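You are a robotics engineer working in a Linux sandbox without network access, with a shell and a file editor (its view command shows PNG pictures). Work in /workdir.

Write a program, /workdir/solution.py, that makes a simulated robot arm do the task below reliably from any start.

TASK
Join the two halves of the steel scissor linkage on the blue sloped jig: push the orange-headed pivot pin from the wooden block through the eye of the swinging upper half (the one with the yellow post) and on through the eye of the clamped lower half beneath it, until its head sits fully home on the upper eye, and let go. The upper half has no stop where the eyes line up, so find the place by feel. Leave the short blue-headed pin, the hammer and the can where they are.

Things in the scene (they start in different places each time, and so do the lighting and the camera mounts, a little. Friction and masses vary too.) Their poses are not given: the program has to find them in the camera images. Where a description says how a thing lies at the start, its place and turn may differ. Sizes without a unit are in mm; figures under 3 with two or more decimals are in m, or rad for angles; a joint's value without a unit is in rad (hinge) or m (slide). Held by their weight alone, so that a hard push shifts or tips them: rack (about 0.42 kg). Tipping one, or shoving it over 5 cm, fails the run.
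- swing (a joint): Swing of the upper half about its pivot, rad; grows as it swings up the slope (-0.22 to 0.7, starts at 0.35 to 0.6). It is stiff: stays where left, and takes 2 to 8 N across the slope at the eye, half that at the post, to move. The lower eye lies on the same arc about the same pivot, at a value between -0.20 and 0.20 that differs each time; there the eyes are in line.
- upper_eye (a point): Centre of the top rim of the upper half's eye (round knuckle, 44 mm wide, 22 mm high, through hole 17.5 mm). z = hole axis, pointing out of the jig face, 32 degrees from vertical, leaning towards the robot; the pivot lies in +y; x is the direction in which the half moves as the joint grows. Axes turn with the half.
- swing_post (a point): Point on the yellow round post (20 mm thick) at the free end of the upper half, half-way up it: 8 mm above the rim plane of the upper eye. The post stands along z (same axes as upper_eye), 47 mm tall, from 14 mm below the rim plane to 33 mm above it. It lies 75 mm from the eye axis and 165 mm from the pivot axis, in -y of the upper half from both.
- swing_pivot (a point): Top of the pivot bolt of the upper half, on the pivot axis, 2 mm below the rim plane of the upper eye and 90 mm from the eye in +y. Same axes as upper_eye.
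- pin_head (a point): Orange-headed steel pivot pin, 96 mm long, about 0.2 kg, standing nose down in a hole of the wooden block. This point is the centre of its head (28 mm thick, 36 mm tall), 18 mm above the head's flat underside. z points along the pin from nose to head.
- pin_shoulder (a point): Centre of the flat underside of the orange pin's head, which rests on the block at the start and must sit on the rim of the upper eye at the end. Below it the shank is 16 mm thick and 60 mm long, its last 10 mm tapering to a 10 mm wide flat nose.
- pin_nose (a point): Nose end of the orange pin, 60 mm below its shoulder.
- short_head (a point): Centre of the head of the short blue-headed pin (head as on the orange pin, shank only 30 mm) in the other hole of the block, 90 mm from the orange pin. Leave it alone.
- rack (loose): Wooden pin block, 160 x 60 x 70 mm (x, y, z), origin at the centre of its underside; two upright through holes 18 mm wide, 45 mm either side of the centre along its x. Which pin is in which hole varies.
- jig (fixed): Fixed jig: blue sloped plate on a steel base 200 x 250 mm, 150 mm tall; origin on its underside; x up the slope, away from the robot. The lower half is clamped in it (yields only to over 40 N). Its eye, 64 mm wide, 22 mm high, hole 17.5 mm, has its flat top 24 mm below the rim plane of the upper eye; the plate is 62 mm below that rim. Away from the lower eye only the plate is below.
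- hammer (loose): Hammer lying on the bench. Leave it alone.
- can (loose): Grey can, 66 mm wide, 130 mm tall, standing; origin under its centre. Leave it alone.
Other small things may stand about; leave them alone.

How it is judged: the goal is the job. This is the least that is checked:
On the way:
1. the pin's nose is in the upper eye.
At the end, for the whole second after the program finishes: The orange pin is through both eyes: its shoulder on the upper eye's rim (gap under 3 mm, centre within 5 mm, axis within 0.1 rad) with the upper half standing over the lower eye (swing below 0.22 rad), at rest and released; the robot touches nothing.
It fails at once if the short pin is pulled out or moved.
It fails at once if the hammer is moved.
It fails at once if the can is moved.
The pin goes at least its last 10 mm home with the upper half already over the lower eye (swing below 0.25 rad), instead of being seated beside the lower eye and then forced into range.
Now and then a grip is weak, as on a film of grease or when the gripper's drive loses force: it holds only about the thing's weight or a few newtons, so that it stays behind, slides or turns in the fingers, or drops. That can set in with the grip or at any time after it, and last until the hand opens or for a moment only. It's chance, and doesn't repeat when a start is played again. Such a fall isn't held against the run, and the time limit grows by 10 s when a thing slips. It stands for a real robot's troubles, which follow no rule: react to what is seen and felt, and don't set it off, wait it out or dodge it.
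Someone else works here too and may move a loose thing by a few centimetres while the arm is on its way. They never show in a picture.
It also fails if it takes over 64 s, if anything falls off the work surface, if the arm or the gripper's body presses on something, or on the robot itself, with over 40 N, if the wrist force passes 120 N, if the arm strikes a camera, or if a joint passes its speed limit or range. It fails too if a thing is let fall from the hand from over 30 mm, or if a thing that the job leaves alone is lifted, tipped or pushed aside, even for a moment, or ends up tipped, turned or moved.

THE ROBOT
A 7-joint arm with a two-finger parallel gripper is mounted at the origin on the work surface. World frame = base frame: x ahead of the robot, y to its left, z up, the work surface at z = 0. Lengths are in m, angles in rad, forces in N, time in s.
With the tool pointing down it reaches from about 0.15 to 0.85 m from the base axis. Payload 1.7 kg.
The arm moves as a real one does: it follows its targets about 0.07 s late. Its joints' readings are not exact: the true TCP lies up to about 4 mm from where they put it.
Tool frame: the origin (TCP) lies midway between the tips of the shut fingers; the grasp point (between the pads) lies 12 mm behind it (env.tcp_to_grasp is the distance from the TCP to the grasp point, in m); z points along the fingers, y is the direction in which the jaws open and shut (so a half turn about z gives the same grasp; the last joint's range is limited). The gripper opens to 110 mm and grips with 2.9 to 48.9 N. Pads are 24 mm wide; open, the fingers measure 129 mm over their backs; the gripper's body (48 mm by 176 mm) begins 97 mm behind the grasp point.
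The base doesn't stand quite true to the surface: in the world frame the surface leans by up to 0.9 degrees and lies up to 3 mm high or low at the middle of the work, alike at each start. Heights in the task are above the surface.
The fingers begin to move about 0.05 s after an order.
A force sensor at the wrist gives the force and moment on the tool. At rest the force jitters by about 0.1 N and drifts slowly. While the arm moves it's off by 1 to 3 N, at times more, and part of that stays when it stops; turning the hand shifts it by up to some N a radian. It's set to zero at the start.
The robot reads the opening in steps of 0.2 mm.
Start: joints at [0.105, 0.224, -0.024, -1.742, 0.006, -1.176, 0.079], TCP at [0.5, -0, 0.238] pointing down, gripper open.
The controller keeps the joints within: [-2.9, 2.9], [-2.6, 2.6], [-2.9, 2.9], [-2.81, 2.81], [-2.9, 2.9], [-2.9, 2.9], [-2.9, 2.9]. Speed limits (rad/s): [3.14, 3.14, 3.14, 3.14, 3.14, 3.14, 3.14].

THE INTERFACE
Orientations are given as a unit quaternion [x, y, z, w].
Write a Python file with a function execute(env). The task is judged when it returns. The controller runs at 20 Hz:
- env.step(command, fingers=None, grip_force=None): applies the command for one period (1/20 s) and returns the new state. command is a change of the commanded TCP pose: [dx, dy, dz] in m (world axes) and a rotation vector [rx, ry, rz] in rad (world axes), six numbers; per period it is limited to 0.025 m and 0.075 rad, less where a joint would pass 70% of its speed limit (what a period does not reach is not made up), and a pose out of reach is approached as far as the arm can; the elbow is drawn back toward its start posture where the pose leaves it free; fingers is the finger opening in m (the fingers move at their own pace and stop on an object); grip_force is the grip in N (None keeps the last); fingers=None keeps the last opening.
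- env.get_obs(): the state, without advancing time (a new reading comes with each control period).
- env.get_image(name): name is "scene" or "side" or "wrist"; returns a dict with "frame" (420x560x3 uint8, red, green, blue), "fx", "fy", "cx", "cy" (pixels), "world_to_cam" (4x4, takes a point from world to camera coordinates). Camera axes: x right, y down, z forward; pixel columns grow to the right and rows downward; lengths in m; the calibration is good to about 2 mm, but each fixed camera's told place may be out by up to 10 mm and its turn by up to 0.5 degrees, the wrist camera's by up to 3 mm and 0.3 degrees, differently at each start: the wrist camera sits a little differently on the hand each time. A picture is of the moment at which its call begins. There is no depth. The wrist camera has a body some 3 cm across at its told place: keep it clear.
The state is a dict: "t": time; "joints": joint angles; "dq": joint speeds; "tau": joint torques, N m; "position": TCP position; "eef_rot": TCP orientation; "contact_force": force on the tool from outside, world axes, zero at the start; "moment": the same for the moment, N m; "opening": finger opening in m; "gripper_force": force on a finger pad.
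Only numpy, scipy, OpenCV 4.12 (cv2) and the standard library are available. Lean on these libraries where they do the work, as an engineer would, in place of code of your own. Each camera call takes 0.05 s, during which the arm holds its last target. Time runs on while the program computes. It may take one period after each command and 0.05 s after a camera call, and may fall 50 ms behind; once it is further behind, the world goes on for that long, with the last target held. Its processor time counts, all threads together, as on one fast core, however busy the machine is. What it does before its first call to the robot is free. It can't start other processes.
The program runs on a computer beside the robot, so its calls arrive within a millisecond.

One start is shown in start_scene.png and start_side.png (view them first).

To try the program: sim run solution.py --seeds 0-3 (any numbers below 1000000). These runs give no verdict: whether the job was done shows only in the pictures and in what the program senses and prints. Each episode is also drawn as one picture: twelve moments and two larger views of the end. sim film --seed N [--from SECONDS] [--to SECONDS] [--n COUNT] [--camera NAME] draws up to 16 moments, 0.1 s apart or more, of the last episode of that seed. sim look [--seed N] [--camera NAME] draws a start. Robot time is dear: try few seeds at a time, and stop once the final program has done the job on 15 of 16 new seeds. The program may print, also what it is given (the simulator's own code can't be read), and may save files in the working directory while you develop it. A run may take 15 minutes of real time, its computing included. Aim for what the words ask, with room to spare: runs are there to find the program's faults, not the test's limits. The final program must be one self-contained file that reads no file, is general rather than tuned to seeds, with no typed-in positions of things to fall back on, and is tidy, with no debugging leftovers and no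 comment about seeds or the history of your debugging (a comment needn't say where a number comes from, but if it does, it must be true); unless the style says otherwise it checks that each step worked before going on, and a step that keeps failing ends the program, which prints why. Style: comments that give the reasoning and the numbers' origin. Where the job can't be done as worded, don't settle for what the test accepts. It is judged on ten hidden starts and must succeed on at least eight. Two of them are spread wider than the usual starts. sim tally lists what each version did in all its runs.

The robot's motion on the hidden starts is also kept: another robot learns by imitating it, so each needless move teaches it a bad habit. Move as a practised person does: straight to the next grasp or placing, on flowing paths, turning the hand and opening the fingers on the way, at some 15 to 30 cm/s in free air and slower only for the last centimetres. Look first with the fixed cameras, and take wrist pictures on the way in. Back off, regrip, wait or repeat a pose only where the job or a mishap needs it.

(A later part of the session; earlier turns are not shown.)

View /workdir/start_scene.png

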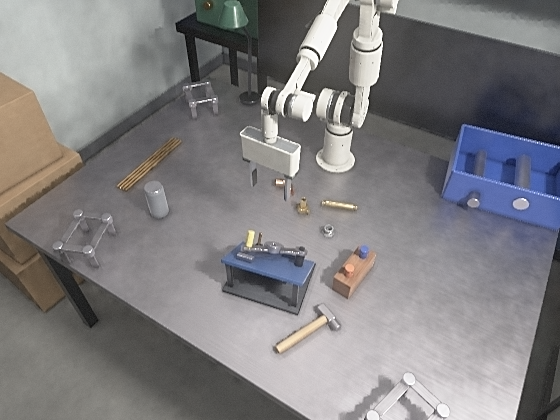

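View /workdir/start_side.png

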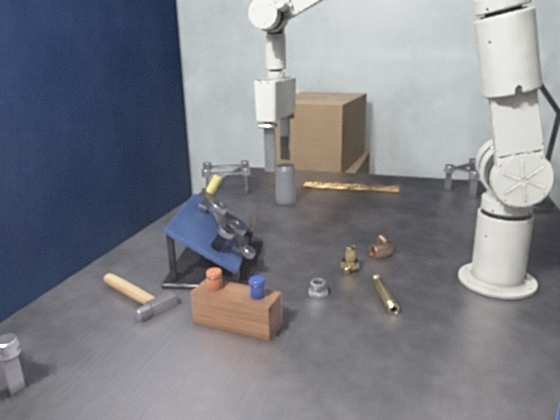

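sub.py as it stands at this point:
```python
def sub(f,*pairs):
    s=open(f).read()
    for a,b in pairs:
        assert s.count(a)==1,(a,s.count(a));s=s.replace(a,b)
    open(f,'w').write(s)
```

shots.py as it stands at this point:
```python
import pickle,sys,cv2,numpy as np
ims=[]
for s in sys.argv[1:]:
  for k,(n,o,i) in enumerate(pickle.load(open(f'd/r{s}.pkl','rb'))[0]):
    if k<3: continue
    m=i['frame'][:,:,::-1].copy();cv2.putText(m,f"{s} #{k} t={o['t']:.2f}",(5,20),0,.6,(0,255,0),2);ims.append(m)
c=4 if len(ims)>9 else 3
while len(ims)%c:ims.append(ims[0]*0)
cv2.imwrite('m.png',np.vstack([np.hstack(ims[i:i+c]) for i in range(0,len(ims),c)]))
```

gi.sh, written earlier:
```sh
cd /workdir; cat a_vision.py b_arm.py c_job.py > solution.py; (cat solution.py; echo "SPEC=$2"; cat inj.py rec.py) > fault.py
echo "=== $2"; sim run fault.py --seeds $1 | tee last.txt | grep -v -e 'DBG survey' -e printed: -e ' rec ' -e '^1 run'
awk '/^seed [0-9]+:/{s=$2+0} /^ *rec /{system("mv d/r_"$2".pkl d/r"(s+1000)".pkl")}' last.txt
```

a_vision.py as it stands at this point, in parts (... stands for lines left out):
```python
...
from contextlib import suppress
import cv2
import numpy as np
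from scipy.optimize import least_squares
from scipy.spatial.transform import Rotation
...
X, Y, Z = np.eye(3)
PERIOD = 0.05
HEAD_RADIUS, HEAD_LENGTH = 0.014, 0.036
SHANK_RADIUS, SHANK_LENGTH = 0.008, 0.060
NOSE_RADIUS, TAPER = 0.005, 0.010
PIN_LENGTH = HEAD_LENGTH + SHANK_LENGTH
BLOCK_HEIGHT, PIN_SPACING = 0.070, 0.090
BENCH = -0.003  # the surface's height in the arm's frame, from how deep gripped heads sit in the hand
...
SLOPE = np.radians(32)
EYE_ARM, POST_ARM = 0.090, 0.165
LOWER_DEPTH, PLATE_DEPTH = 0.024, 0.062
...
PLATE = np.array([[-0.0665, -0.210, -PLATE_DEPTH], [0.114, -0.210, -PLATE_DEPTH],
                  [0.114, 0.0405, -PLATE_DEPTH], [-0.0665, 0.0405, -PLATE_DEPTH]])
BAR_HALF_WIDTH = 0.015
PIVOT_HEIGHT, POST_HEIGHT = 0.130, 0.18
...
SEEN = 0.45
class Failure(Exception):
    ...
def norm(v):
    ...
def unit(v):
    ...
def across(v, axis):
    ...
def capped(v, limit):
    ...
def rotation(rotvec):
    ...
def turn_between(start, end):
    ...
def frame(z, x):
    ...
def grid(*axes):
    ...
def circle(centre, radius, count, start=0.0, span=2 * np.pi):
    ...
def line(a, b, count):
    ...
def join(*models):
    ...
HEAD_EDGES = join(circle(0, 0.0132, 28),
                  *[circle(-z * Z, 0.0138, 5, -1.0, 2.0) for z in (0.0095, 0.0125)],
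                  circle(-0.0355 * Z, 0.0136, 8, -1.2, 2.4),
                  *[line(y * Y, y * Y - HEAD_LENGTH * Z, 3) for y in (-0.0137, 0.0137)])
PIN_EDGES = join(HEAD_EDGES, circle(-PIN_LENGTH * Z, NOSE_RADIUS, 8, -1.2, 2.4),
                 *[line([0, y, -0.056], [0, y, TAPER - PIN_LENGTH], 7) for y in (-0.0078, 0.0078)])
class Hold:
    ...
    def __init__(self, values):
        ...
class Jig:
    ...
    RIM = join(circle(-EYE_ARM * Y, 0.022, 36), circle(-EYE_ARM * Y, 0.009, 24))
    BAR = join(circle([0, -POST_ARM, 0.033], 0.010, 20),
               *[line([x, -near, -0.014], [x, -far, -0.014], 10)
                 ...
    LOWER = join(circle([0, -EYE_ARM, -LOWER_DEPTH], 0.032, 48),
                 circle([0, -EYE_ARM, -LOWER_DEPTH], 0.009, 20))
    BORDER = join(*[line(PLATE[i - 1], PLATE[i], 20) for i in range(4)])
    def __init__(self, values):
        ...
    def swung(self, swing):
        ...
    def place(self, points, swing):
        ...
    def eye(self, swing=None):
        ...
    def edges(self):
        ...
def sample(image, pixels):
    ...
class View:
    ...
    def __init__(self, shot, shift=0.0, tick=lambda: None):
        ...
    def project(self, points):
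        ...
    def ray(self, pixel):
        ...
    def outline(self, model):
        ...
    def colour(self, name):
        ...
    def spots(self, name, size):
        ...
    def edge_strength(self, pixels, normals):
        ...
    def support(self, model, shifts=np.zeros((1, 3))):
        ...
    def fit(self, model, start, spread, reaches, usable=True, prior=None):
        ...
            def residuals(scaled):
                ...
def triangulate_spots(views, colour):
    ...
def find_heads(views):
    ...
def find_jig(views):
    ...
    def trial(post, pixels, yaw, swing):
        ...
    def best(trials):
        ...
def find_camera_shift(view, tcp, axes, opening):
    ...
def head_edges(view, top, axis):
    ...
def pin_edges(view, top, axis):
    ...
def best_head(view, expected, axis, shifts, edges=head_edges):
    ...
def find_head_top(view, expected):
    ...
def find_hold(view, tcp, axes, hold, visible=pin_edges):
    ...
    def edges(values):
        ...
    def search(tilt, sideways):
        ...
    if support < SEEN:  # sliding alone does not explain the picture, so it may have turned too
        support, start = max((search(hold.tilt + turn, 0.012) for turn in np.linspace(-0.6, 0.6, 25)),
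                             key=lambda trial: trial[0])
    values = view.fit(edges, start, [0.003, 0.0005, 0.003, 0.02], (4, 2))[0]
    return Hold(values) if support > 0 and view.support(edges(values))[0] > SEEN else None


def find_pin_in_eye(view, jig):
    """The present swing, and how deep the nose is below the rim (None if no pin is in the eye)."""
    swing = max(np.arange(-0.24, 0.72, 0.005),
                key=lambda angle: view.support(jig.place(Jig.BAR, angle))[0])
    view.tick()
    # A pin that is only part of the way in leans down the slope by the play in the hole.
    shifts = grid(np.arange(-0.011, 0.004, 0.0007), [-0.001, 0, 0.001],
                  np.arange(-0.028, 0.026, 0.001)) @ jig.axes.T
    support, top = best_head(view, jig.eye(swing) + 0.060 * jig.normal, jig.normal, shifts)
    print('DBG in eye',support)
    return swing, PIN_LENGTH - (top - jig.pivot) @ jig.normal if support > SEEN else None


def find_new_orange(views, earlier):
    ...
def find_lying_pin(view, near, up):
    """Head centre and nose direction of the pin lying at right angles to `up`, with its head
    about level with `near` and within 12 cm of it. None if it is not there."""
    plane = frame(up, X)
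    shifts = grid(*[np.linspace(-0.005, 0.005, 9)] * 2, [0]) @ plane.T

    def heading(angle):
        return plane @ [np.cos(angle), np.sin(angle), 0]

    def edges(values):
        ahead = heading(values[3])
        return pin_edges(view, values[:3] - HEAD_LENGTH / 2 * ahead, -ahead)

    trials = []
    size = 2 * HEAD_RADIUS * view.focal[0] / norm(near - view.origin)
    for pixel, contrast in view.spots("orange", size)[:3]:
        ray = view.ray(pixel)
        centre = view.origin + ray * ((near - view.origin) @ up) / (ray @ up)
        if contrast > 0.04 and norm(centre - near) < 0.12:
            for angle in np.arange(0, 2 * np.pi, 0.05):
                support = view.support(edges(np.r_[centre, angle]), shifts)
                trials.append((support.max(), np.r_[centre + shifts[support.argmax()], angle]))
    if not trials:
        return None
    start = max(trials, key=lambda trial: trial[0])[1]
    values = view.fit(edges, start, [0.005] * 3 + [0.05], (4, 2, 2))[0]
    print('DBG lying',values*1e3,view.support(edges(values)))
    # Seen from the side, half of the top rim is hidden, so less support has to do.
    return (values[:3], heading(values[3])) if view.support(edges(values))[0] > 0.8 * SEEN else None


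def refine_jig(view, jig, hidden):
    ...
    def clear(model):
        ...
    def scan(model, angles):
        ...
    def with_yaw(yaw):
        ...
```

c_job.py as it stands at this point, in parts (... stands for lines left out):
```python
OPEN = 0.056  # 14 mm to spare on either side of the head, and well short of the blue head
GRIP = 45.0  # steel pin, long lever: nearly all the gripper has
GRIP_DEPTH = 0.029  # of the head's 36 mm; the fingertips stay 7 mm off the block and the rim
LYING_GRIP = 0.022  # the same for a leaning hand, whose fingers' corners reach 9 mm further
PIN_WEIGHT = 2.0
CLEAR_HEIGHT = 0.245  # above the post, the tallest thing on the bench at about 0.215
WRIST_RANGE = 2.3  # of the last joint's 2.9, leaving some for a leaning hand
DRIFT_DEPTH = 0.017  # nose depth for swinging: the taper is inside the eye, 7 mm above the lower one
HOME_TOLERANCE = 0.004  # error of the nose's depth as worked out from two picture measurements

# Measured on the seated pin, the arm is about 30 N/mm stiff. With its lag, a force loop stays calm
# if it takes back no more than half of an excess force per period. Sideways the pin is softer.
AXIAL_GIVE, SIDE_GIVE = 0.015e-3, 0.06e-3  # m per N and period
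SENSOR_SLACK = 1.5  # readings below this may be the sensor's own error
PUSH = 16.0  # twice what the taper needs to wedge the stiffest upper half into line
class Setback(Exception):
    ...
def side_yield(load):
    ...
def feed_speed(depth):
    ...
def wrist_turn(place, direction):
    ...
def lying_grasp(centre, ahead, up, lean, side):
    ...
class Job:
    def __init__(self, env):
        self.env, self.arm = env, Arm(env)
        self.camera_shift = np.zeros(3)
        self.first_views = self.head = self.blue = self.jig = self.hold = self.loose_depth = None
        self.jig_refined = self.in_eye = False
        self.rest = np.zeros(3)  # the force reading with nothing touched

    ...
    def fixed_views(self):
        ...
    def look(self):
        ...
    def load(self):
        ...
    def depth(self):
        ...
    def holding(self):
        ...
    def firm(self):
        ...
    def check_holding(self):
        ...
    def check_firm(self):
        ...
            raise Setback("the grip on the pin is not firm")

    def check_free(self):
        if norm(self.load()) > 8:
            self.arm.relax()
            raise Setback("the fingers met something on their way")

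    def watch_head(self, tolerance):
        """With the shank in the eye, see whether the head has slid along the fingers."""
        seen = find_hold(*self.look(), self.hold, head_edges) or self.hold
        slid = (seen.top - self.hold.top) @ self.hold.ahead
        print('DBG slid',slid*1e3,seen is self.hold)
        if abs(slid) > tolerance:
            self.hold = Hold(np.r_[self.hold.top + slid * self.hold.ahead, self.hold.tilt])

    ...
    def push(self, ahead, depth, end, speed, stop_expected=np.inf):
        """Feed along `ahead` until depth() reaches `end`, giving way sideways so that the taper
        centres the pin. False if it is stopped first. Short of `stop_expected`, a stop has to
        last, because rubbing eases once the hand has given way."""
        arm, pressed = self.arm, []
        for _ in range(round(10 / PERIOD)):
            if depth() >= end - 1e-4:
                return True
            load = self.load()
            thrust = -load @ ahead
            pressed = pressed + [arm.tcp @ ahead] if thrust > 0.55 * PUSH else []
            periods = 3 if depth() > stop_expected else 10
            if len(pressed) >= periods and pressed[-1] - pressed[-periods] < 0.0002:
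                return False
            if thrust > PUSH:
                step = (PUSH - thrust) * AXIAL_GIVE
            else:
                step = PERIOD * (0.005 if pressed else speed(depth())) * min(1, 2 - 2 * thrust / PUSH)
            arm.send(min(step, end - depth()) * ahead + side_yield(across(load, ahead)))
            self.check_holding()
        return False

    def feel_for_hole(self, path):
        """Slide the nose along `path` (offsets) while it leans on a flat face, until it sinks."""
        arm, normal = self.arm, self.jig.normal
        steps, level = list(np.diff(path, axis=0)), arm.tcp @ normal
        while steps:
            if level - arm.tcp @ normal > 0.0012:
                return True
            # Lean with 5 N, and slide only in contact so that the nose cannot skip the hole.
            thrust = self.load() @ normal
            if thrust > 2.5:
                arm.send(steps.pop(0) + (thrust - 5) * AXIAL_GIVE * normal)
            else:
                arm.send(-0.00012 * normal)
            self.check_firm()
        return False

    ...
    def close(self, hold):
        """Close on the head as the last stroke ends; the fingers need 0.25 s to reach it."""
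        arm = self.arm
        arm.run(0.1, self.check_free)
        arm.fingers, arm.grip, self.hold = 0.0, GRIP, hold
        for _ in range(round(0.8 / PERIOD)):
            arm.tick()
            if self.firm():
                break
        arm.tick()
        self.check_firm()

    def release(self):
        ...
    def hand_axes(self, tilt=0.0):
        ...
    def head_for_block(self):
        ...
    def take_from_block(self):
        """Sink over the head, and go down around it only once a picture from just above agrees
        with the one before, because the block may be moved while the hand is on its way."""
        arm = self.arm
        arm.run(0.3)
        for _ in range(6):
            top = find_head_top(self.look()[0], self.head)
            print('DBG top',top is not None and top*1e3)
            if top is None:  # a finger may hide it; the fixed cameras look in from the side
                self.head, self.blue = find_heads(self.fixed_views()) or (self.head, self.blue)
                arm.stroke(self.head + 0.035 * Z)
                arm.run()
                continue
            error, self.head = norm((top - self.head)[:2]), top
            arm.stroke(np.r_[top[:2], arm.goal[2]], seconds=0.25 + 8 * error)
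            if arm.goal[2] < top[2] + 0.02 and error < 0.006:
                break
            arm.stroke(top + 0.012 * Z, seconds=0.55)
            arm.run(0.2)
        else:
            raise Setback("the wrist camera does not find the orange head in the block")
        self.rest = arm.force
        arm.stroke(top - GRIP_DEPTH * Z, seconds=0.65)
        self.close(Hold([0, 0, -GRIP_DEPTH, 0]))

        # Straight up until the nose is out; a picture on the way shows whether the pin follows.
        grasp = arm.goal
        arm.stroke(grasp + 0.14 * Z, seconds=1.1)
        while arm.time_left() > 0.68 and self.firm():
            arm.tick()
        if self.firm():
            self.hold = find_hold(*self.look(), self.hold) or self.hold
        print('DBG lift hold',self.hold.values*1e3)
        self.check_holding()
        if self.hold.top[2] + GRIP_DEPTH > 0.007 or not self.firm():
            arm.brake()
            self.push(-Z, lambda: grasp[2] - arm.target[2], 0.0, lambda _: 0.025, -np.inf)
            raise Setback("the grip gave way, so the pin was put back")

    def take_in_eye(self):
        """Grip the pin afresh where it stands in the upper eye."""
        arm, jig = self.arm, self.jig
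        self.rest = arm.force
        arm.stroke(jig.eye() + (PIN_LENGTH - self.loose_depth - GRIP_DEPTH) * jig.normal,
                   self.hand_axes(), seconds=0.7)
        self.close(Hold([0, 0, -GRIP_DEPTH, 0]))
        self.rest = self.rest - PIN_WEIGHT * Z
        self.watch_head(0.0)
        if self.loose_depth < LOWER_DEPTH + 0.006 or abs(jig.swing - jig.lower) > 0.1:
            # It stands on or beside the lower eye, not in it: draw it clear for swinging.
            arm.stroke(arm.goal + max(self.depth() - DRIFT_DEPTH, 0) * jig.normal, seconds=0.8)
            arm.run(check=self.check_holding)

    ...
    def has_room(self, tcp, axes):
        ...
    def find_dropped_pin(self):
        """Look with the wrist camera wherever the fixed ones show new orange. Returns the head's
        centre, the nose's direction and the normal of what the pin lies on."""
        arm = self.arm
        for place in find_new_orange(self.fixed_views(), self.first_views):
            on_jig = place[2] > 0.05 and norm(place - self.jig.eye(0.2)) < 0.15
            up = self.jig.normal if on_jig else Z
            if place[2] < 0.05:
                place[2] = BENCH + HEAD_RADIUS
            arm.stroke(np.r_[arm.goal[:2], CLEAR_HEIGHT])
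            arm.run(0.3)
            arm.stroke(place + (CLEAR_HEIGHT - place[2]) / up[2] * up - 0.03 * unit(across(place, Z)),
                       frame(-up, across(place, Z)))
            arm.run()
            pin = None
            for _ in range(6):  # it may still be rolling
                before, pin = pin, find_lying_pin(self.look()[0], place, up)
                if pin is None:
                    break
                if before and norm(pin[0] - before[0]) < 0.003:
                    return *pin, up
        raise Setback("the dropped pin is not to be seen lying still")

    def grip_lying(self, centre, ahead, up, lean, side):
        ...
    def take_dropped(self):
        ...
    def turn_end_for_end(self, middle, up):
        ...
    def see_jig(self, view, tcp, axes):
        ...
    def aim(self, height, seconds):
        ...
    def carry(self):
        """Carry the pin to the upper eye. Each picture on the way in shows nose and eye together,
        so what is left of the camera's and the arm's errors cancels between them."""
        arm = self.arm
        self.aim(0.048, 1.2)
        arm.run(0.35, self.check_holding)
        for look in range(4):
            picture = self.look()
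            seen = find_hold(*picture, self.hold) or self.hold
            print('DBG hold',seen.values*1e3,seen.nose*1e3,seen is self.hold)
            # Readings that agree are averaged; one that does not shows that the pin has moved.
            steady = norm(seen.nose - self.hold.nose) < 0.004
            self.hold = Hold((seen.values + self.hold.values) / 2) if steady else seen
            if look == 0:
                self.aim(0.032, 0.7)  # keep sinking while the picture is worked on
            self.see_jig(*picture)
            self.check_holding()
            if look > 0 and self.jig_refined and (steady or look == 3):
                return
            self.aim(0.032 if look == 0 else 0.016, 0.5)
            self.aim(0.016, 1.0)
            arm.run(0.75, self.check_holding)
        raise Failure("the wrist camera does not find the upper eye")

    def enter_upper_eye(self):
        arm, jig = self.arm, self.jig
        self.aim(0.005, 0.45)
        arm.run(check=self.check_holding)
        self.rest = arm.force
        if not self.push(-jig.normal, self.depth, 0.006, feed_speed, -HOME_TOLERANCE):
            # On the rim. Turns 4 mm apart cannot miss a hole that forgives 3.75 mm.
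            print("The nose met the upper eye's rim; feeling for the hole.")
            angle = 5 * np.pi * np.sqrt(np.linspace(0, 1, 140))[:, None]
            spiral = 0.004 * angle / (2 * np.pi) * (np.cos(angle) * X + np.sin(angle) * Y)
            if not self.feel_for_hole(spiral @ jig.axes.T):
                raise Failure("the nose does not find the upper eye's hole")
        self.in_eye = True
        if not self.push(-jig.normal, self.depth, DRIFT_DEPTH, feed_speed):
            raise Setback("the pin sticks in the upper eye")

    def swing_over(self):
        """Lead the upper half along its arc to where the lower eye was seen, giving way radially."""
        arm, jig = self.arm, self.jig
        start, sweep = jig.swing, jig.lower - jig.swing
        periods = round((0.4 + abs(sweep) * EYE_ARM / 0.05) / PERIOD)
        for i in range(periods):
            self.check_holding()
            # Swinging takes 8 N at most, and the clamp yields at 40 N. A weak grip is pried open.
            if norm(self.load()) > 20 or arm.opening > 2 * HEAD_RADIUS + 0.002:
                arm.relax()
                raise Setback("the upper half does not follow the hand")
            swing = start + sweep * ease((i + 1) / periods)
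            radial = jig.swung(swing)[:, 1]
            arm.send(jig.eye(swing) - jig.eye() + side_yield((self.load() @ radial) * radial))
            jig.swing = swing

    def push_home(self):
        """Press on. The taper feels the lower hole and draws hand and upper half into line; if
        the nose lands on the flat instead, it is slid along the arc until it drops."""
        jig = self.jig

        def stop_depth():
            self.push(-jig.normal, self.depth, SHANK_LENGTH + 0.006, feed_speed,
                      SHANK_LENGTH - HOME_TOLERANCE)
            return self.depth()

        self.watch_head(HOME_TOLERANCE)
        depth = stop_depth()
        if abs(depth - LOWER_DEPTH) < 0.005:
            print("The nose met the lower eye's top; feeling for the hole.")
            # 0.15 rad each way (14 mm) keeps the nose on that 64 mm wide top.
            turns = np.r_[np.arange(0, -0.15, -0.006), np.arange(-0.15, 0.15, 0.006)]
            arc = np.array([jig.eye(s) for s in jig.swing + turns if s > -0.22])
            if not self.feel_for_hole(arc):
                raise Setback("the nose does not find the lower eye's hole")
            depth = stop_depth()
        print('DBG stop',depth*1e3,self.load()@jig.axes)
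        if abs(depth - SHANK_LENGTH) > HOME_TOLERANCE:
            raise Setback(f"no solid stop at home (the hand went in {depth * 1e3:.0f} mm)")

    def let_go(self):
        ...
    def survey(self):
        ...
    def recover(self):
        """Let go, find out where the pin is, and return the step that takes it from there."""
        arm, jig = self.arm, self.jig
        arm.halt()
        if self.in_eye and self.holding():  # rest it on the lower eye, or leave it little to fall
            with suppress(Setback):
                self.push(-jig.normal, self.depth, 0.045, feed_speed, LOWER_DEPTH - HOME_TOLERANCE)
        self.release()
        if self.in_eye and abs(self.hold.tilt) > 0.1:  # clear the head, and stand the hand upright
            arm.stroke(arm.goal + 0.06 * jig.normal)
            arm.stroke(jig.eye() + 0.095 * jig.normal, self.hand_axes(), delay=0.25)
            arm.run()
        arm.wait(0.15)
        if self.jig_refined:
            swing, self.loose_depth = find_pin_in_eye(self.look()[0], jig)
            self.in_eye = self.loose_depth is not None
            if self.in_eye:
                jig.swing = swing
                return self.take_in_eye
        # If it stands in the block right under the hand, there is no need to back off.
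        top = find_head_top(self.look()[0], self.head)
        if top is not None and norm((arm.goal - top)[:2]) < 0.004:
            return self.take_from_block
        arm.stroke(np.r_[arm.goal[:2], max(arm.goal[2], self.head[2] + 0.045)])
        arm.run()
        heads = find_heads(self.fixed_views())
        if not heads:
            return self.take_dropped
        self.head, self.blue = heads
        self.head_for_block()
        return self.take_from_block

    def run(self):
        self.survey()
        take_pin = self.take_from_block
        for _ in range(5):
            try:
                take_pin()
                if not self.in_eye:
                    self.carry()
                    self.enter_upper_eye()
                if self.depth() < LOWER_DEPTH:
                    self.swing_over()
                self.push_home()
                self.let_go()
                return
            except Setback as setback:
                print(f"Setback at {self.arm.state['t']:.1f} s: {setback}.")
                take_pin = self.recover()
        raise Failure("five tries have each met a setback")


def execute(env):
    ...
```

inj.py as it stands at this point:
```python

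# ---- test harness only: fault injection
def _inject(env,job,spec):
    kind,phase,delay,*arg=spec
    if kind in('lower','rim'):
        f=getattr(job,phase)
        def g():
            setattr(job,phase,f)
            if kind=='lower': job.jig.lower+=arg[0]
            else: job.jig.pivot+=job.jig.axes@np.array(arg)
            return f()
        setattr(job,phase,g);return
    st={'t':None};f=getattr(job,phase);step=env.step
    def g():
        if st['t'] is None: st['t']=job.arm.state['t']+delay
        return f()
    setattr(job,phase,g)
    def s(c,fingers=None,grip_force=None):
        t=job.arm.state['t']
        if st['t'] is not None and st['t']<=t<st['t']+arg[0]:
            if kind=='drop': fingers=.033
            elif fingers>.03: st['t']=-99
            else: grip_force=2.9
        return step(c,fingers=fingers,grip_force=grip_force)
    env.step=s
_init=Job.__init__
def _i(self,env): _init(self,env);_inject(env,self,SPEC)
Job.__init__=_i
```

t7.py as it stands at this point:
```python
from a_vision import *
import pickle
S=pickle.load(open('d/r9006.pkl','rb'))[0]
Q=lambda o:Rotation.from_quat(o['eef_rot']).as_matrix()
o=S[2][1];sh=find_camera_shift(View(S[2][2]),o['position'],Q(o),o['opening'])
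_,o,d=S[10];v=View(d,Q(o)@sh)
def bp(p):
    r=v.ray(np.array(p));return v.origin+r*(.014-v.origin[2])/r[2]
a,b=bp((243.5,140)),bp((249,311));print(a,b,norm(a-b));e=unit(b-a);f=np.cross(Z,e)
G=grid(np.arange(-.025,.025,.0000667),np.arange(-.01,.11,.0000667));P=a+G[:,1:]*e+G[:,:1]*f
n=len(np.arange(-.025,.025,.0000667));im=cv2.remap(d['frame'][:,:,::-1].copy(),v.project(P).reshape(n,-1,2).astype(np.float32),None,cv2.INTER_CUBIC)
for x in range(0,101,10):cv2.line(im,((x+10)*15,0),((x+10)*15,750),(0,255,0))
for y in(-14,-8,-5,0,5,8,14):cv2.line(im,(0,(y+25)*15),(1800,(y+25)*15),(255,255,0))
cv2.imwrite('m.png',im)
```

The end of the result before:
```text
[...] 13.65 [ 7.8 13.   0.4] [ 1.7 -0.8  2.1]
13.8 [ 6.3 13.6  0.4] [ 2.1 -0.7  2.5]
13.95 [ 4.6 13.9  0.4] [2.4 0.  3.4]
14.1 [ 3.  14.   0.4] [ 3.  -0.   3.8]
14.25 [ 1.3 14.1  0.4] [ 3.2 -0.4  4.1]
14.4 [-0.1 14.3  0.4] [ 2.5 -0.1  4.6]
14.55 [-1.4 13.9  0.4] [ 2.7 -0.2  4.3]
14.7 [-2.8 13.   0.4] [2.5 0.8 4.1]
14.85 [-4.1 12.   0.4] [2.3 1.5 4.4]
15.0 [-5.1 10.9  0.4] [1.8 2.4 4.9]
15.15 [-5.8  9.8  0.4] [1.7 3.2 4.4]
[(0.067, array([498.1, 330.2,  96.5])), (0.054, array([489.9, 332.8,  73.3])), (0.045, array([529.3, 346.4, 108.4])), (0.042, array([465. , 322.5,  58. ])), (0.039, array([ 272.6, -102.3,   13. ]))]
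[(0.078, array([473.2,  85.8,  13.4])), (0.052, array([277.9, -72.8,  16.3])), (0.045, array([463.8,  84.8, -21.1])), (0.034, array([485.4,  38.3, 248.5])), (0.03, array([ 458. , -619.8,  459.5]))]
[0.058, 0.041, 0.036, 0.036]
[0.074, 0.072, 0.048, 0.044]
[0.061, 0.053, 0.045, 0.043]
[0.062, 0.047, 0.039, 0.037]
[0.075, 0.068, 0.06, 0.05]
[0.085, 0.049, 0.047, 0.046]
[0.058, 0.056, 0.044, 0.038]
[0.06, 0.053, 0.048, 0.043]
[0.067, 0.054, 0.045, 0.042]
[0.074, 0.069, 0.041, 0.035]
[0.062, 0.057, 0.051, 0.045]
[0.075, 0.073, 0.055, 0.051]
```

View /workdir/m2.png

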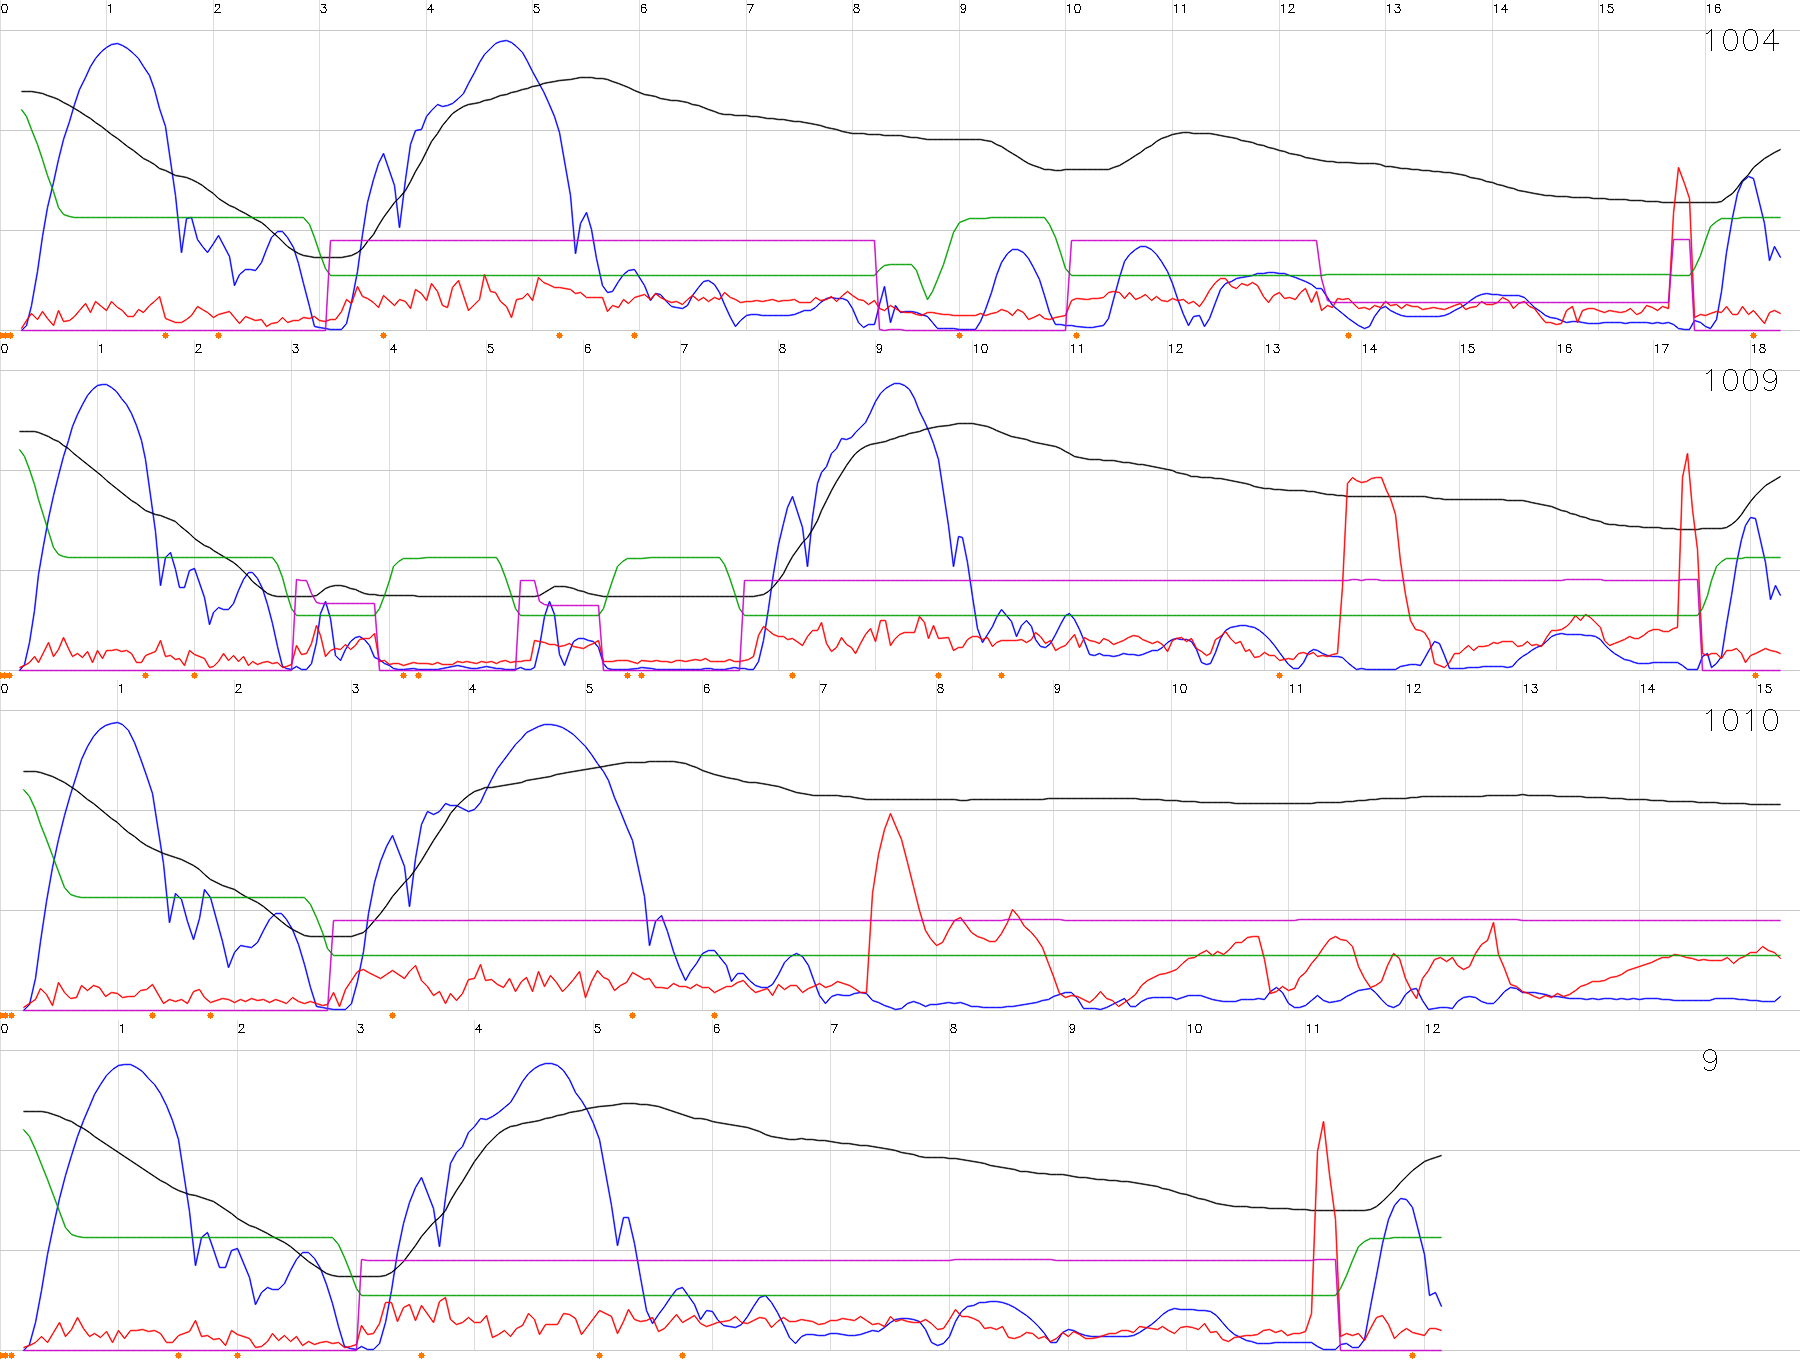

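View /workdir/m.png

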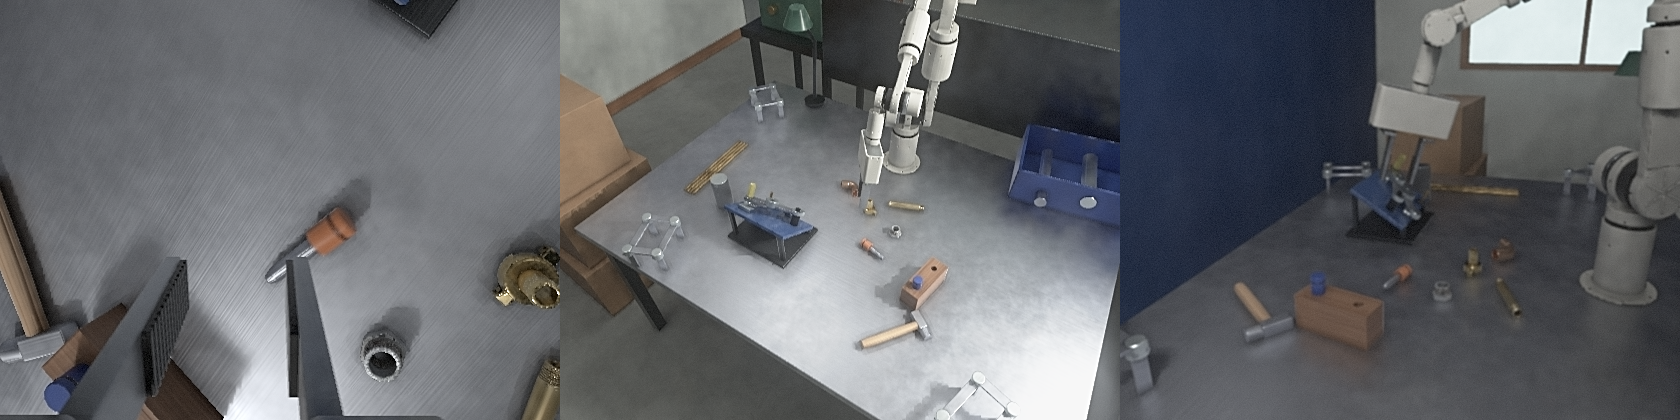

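```bash
cd /workdir; python3 - <<'E'
from sub import sub
s=open('a_vision.py').read()
a=s.index('''    for pixel, contrast in view.spots("orange", size)[:3]:''');b=s.index("            for angle in np.arange(0, 2 * np.pi, 0.05)")
s=s[:a]+'''    orange = cv2.morphologyEx(view.colour("orange"), cv2.MORPH_CLOSE,  # bridges the dark band
                              np.ones((int(size / 4) | 1,) * 2, np.uint8))
    for pixel, _ in view.spots("orange", size)[:5]:
        at = int(pixel[1]), int(pixel[0])
        _, labels, stats, middles = cv2.connectedComponentsWithStats(
            (orange > 0.6 * orange[at]).astype(np.uint8))
        ray = view.ray(middles[labels[at]])
        centre = view.origin + ray * ((near - view.origin) @ up) / (ray @ up)
        area = stats[labels[at], cv2.CC_STAT_AREA] / size ** 2  # 1.3 for a head; the block is far larger
        if 0.6 < area < 2.2 and norm(centre - near) < 0.12:
'''+s[b:]
open('a_vision.py','w').write(s)
sub('a_vision.py',
('''def find_pin_in_eye(view, jig):''','''def find_swing(view, jig):
    """The upper half's present swing, from its bar and post."""
    return max(np.arange(-0.24, 0.72, 0.006),
               key=lambda angle: view.support(jig.place(Jig.BAR, angle))[0])


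def find_pin_in_eye(view, jig):'''),
('''    swing = max(np.arange(-0.24, 0.72, 0.005),
                key=lambda angle: view.support(jig.place(Jig.BAR, angle))[0])
''','''    swing = find_swing(view, jig)
'''))
s=open('c_job.py').read()
a=s.index('    def enter_upper_eye');b=s.index('    def swing_over')
s=s[:a]+'''    def enter_upper_eye(self):
        """Put the nose into the upper eye. After a miss it looks again, because a nose slid
        about on the rim would only drag the free upper half along."""
        arm = self.arm
        for _ in range(3):
            self.carry()
            self.aim(0.005, 0.45)
            arm.run(check=self.check_holding)
            self.rest = arm.force
            self.push(-self.jig.normal, self.depth, DRIFT_DEPTH, feed_speed)
            self.watch_head(self.look())
            self.in_eye = self.depth() > DEPTH_ERROR
            if abs(self.depth() - DRIFT_DEPTH) < 0.005:
                return
            if self.in_eye:
                raise Setback("the pin stuck or slid on its way into the upper eye")
            print("The nose met the upper eye's rim; looking again.")
        raise Failure("the nose keeps missing the upper eye")

'''+s[b:]
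open('c_job.py','w').write(s)
sub('c_job.py',
('''            jig.swing = swing

    def push_home''','''            jig.swing = swing
        picture = self.look()
        self.watch_head(picture)
        print('DBG swing',find_swing(picture[0], jig),jig.lower)
        if abs(find_swing(picture[0], jig) - jig.lower) > 0.07:
            raise Setback("the upper half has stayed behind the hand")

    def push_home'''),
("        self.watch_head(HOME_TOLERANCE)\n",""),
("        self.watch_head(0.0)\n","        self.watch_head(self.look(), tolerance=0.0)\n"),
("def watch_head(self, tolerance):","def watch_head(self, picture, tolerance=HOME_TOLERANCE):"),
("find_hold(*self.look(), self.hold, head_edges)","find_hold(*picture, self.hold, head_edges)"),
("abs(jig.swing - jig.lower) > 0.1:","abs(jig.swing - jig.lower) > 0.25:"),
("                    self.carry()\n                    self.enter","                    self.enter"),
("        for _ in range(5):\n            try","        for _ in range(7):\n            try"),("five tries","seven tries"),
("self.jig_refined = self.in_eye = False","self.jig_refined = self.carried = self.in_eye = False"),
("        self.aim(0.048, 1.2)\n","        self.carried = True\n        self.aim(0.048, 0.9)\n"),
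('''        heads = find_heads(self.fixed_views())
        if not heads:
            return self.take_dropped
        self.head, self.blue = heads
''','''        if top is None and self.carried:
            return self.take_dropped
        self.head, self.blue = find_heads(self.fixed_views()) or (self.head, self.blue)
'''),
('''        raise Setback("the dropped pin is not''','''        self.carried = False  # it may have fallen back into the block
        raise Setback("the dropped pin is not'''),
("            self.check_firm()\n        return False","            self.check_holding()\n        return False"))
s=open('c_job.py').read().replace('HOME_TOLERANCE','DEPTH_ERROR');open('c_job.py','w').write(s)
sub('inj.py',("""            else: job.jig.pivot+=job.jig.axes@np.array(arg)
            return f()""","""            f()
            if kind=='rim': job.jig.pivot+=job.jig.axes@np.array(arg)"""))
E
python3 - <<'E'
from a_vision import *
import pickle,time
S=pickle.load(open('d/r9006.pkl','rb'))[0]
for k in(7,10): print(find_lying_pin(View(S[k][2]),np.r_[.58,.22,.011],Z))
print(find_lying_pin(View(S[3][2]),np.array([.4,.37,.011]),Z))
S=pickle.load(open('d/r1008.pkl','rb'))[0];print(find_lying_pin(View(S[6][2]),np.r_[.47,.086,.011],Z))
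E
sh gi.sh 10 "('rim','carry',0,.004,.005,0)"; sh gi.sh 8 "('drop','carry',.9,.3)"; python3 shots.py 1008
```

View /workdir/m.png

```text
DBG lying [ 573.55138603  220.73481205   14.27364899 3150.95035455] [0.64725336]
(array([0.57355139, 0.22073481, 0.01427365]), array([-0.99995622, -0.00935756,  0.        ]))
DBG lying [ 573.27396158  220.62373518   12.80062032 3149.0879159 ] [0.61492558]
(array([0.57327396, 0.22062374, 0.01280062]), array([-0.99997191, -0.00749519,  0.        ]))
DBG lying [ 375.22983315  403.06752954    8.6828405  3644.82374108] [0.34423241]
None
DBG lying [ 468.38350125   91.79715087    6.67835165 1286.84212296] [0.47592675]
(array([0.4683835 , 0.09179715, 0.00667835]), array([0.28015369, 0.95995516, 0.        ]))
=== ('rim','carry',0,.004,.005,0)
seed 10: ran (17.2 s)
  peaks (forces smoothed over 0.04 s; joint_speed as a share of its limit): {'wrist_N': 19.07, 'joint_speed': 0.39}
    DBG top [581.9 226.6 102.8]
    DBG top [581.5 226.5 103.1]
    DBG lift hold [ -1.3  -0.2 -27.  -12.1]
    DBG hold [ -1.   -0.3 -28.4  -4.5] [-1.4 -0.3 67.6] False
    DBG jig (array([ 511.8, -109.9,  130.3, -216.2,    3.1,    2.1,  423.4,  175.4]), array([ 524.8, -196.8,  149.6]))
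    DBG hold [ -0.8  -0.2 -28.5  -9.9] [-1.8 -0.2 67.5] False
    DBG jig (array([ 512.5, -109.5,  131.4, -218.8,    4.3,   10.1,  416.3,  168.5]), array([ 524.9, -196.6,  150.2]))
    DBG slid 0.7929893332202756 False
    The nose met the upper eye's rim; looking again.
    DBG hold [ -0.7  -0.2 -28.8 -12.2] [-1.8 -0.2 67.2] False
    DBG jig (array([ 512.3, -109.5,  131.2, -217.7,    6. ,    7.6,  418.1,  169.4]), array([ 524.9, -196.6,  149.9]))
    DBG hold [ -1.   -0.2 -28.2  -6.5] [-1.6 -0.2 67.8] False
    DBG jig (array([ 512.2, -109.5,  131.3, -218.1,    6.5,    8.2,  419.2,  170.7]), array([ 524.9, -196.6,  150.1]))
    DBG slid 0.9976626290197782 False
    DBG slid 0.5261643326114277 False
    DBG swing 0.1860000000000004 0.17066090011227256
    DBG stop 60.50271856662506 [-1.6  2.6 15.3]
    DBG in eye 0.6990736626951571
    DBG end 0.17400000000000038 0.17066090011227256 0.059000000000000004
    The pin is home through both eyes.
seed 10 drawn, picture: /workdir/pics/film_32_10.png
=== ('drop','carry',.9,.3)
seed 8: ran (48.7 s)
  peaks (forces smoothed over 0.04 s; joint_speed as a share of its limit): {'wrist_N': 11.1, 'joint_speed': 0.55}
    DBG top [488.  341.4 102.9]
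    DBG top [487.7 340.4 103.1]
    DBG lift hold [ -1.1  -0.1 -28.2  -9.5]
    Setback at 5.5 s: the pin slipped out of the fingers.
    DBG jig (array([ 547.4, -127.2,  130.5,  -38.8,   12.3,   11.7,  422.6,  -27.6]), array([ 575.7, -210.6,  148.7]))
    DBG lying [ 472.6   96.1   12.8 1229.8] [0.6]
    DBG lying [ 472.5   96.    10.8 1234.3] [0.6]
    DBG leans [np.float64(0.7853981633974483), np.float64(0.6108652381980153)] 1 1.0339626289453803
    DBG lying [ 472.7   99.5    9.9 1290.4] [0.6]
    Setback at 16.8 s: the fingers met something on their way.
    DBG in eye 0.0
    DBG lying [ 472.5   96.    12.7 1288. ] [0.6]
    DBG lying [ 473.    96.1   12.8 1289.2] [0.6]
    DBG leans [np.float64(0.7853981633974483), np.float64(0.6108652381980153)] 1 1.088756060494478
    DBG lying [ 472.9   99.4   10.5 1294.8] [0.7]
    Setback at 26.3 s: the fingers met something on their way.
    DBG in eye 0.0
    DBG lying [ 472.7   95.9   10.6 1241.1] [0.6]
    DBG lying [ 473.1   96.    14.6 1288.8] [0.6]
    DBG lying [ 472.9   96.    13.5 1288.4] [0.6]
    DBG leans [np.float64(0.7853981633974483), np.float64(0.6108652381980153)] 1 1.0881025828734012
    DBG lying [ 473.    99.5   10.2 1296. ] [0.6]
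    DBG hold [-13.7   0.7 -17.  793.4] [54.7  0.7 50.3] False
    DBG jig (array([ 546.3, -124.3,  127.4,  -38.2,   11.1,   14.4,  435.5,  -26.2]), array([ 575.7, -207.3,  146.2]))
    DBG hold [-13.2   0.6 -17.8 785.3] [54.7  0.6 50.1] False
    DBG jig (array([ 546.6, -123.3,  127.5,  -37.3,   12.7,   14. ,  434.9,  -26.1]), array([ 576. , -206.3,  146.1]))
    DBG slid 0.414475085133397 False
    DBG slid 0.2167214235721086 False
    DBG swing -0.0239999999999998 -0.02612025409372973
    DBG stop 58.17788336456861 [ 0.  -2.1 11.8]
    DBG in eye 0.7609350561329851
    DBG end -0.03599999999999981 -0.02612025409372973 0.058000000000000024
    The pin is home through both eyes.
seed 8 drawn, picture: /workdir/pics/film_33_8.png
```

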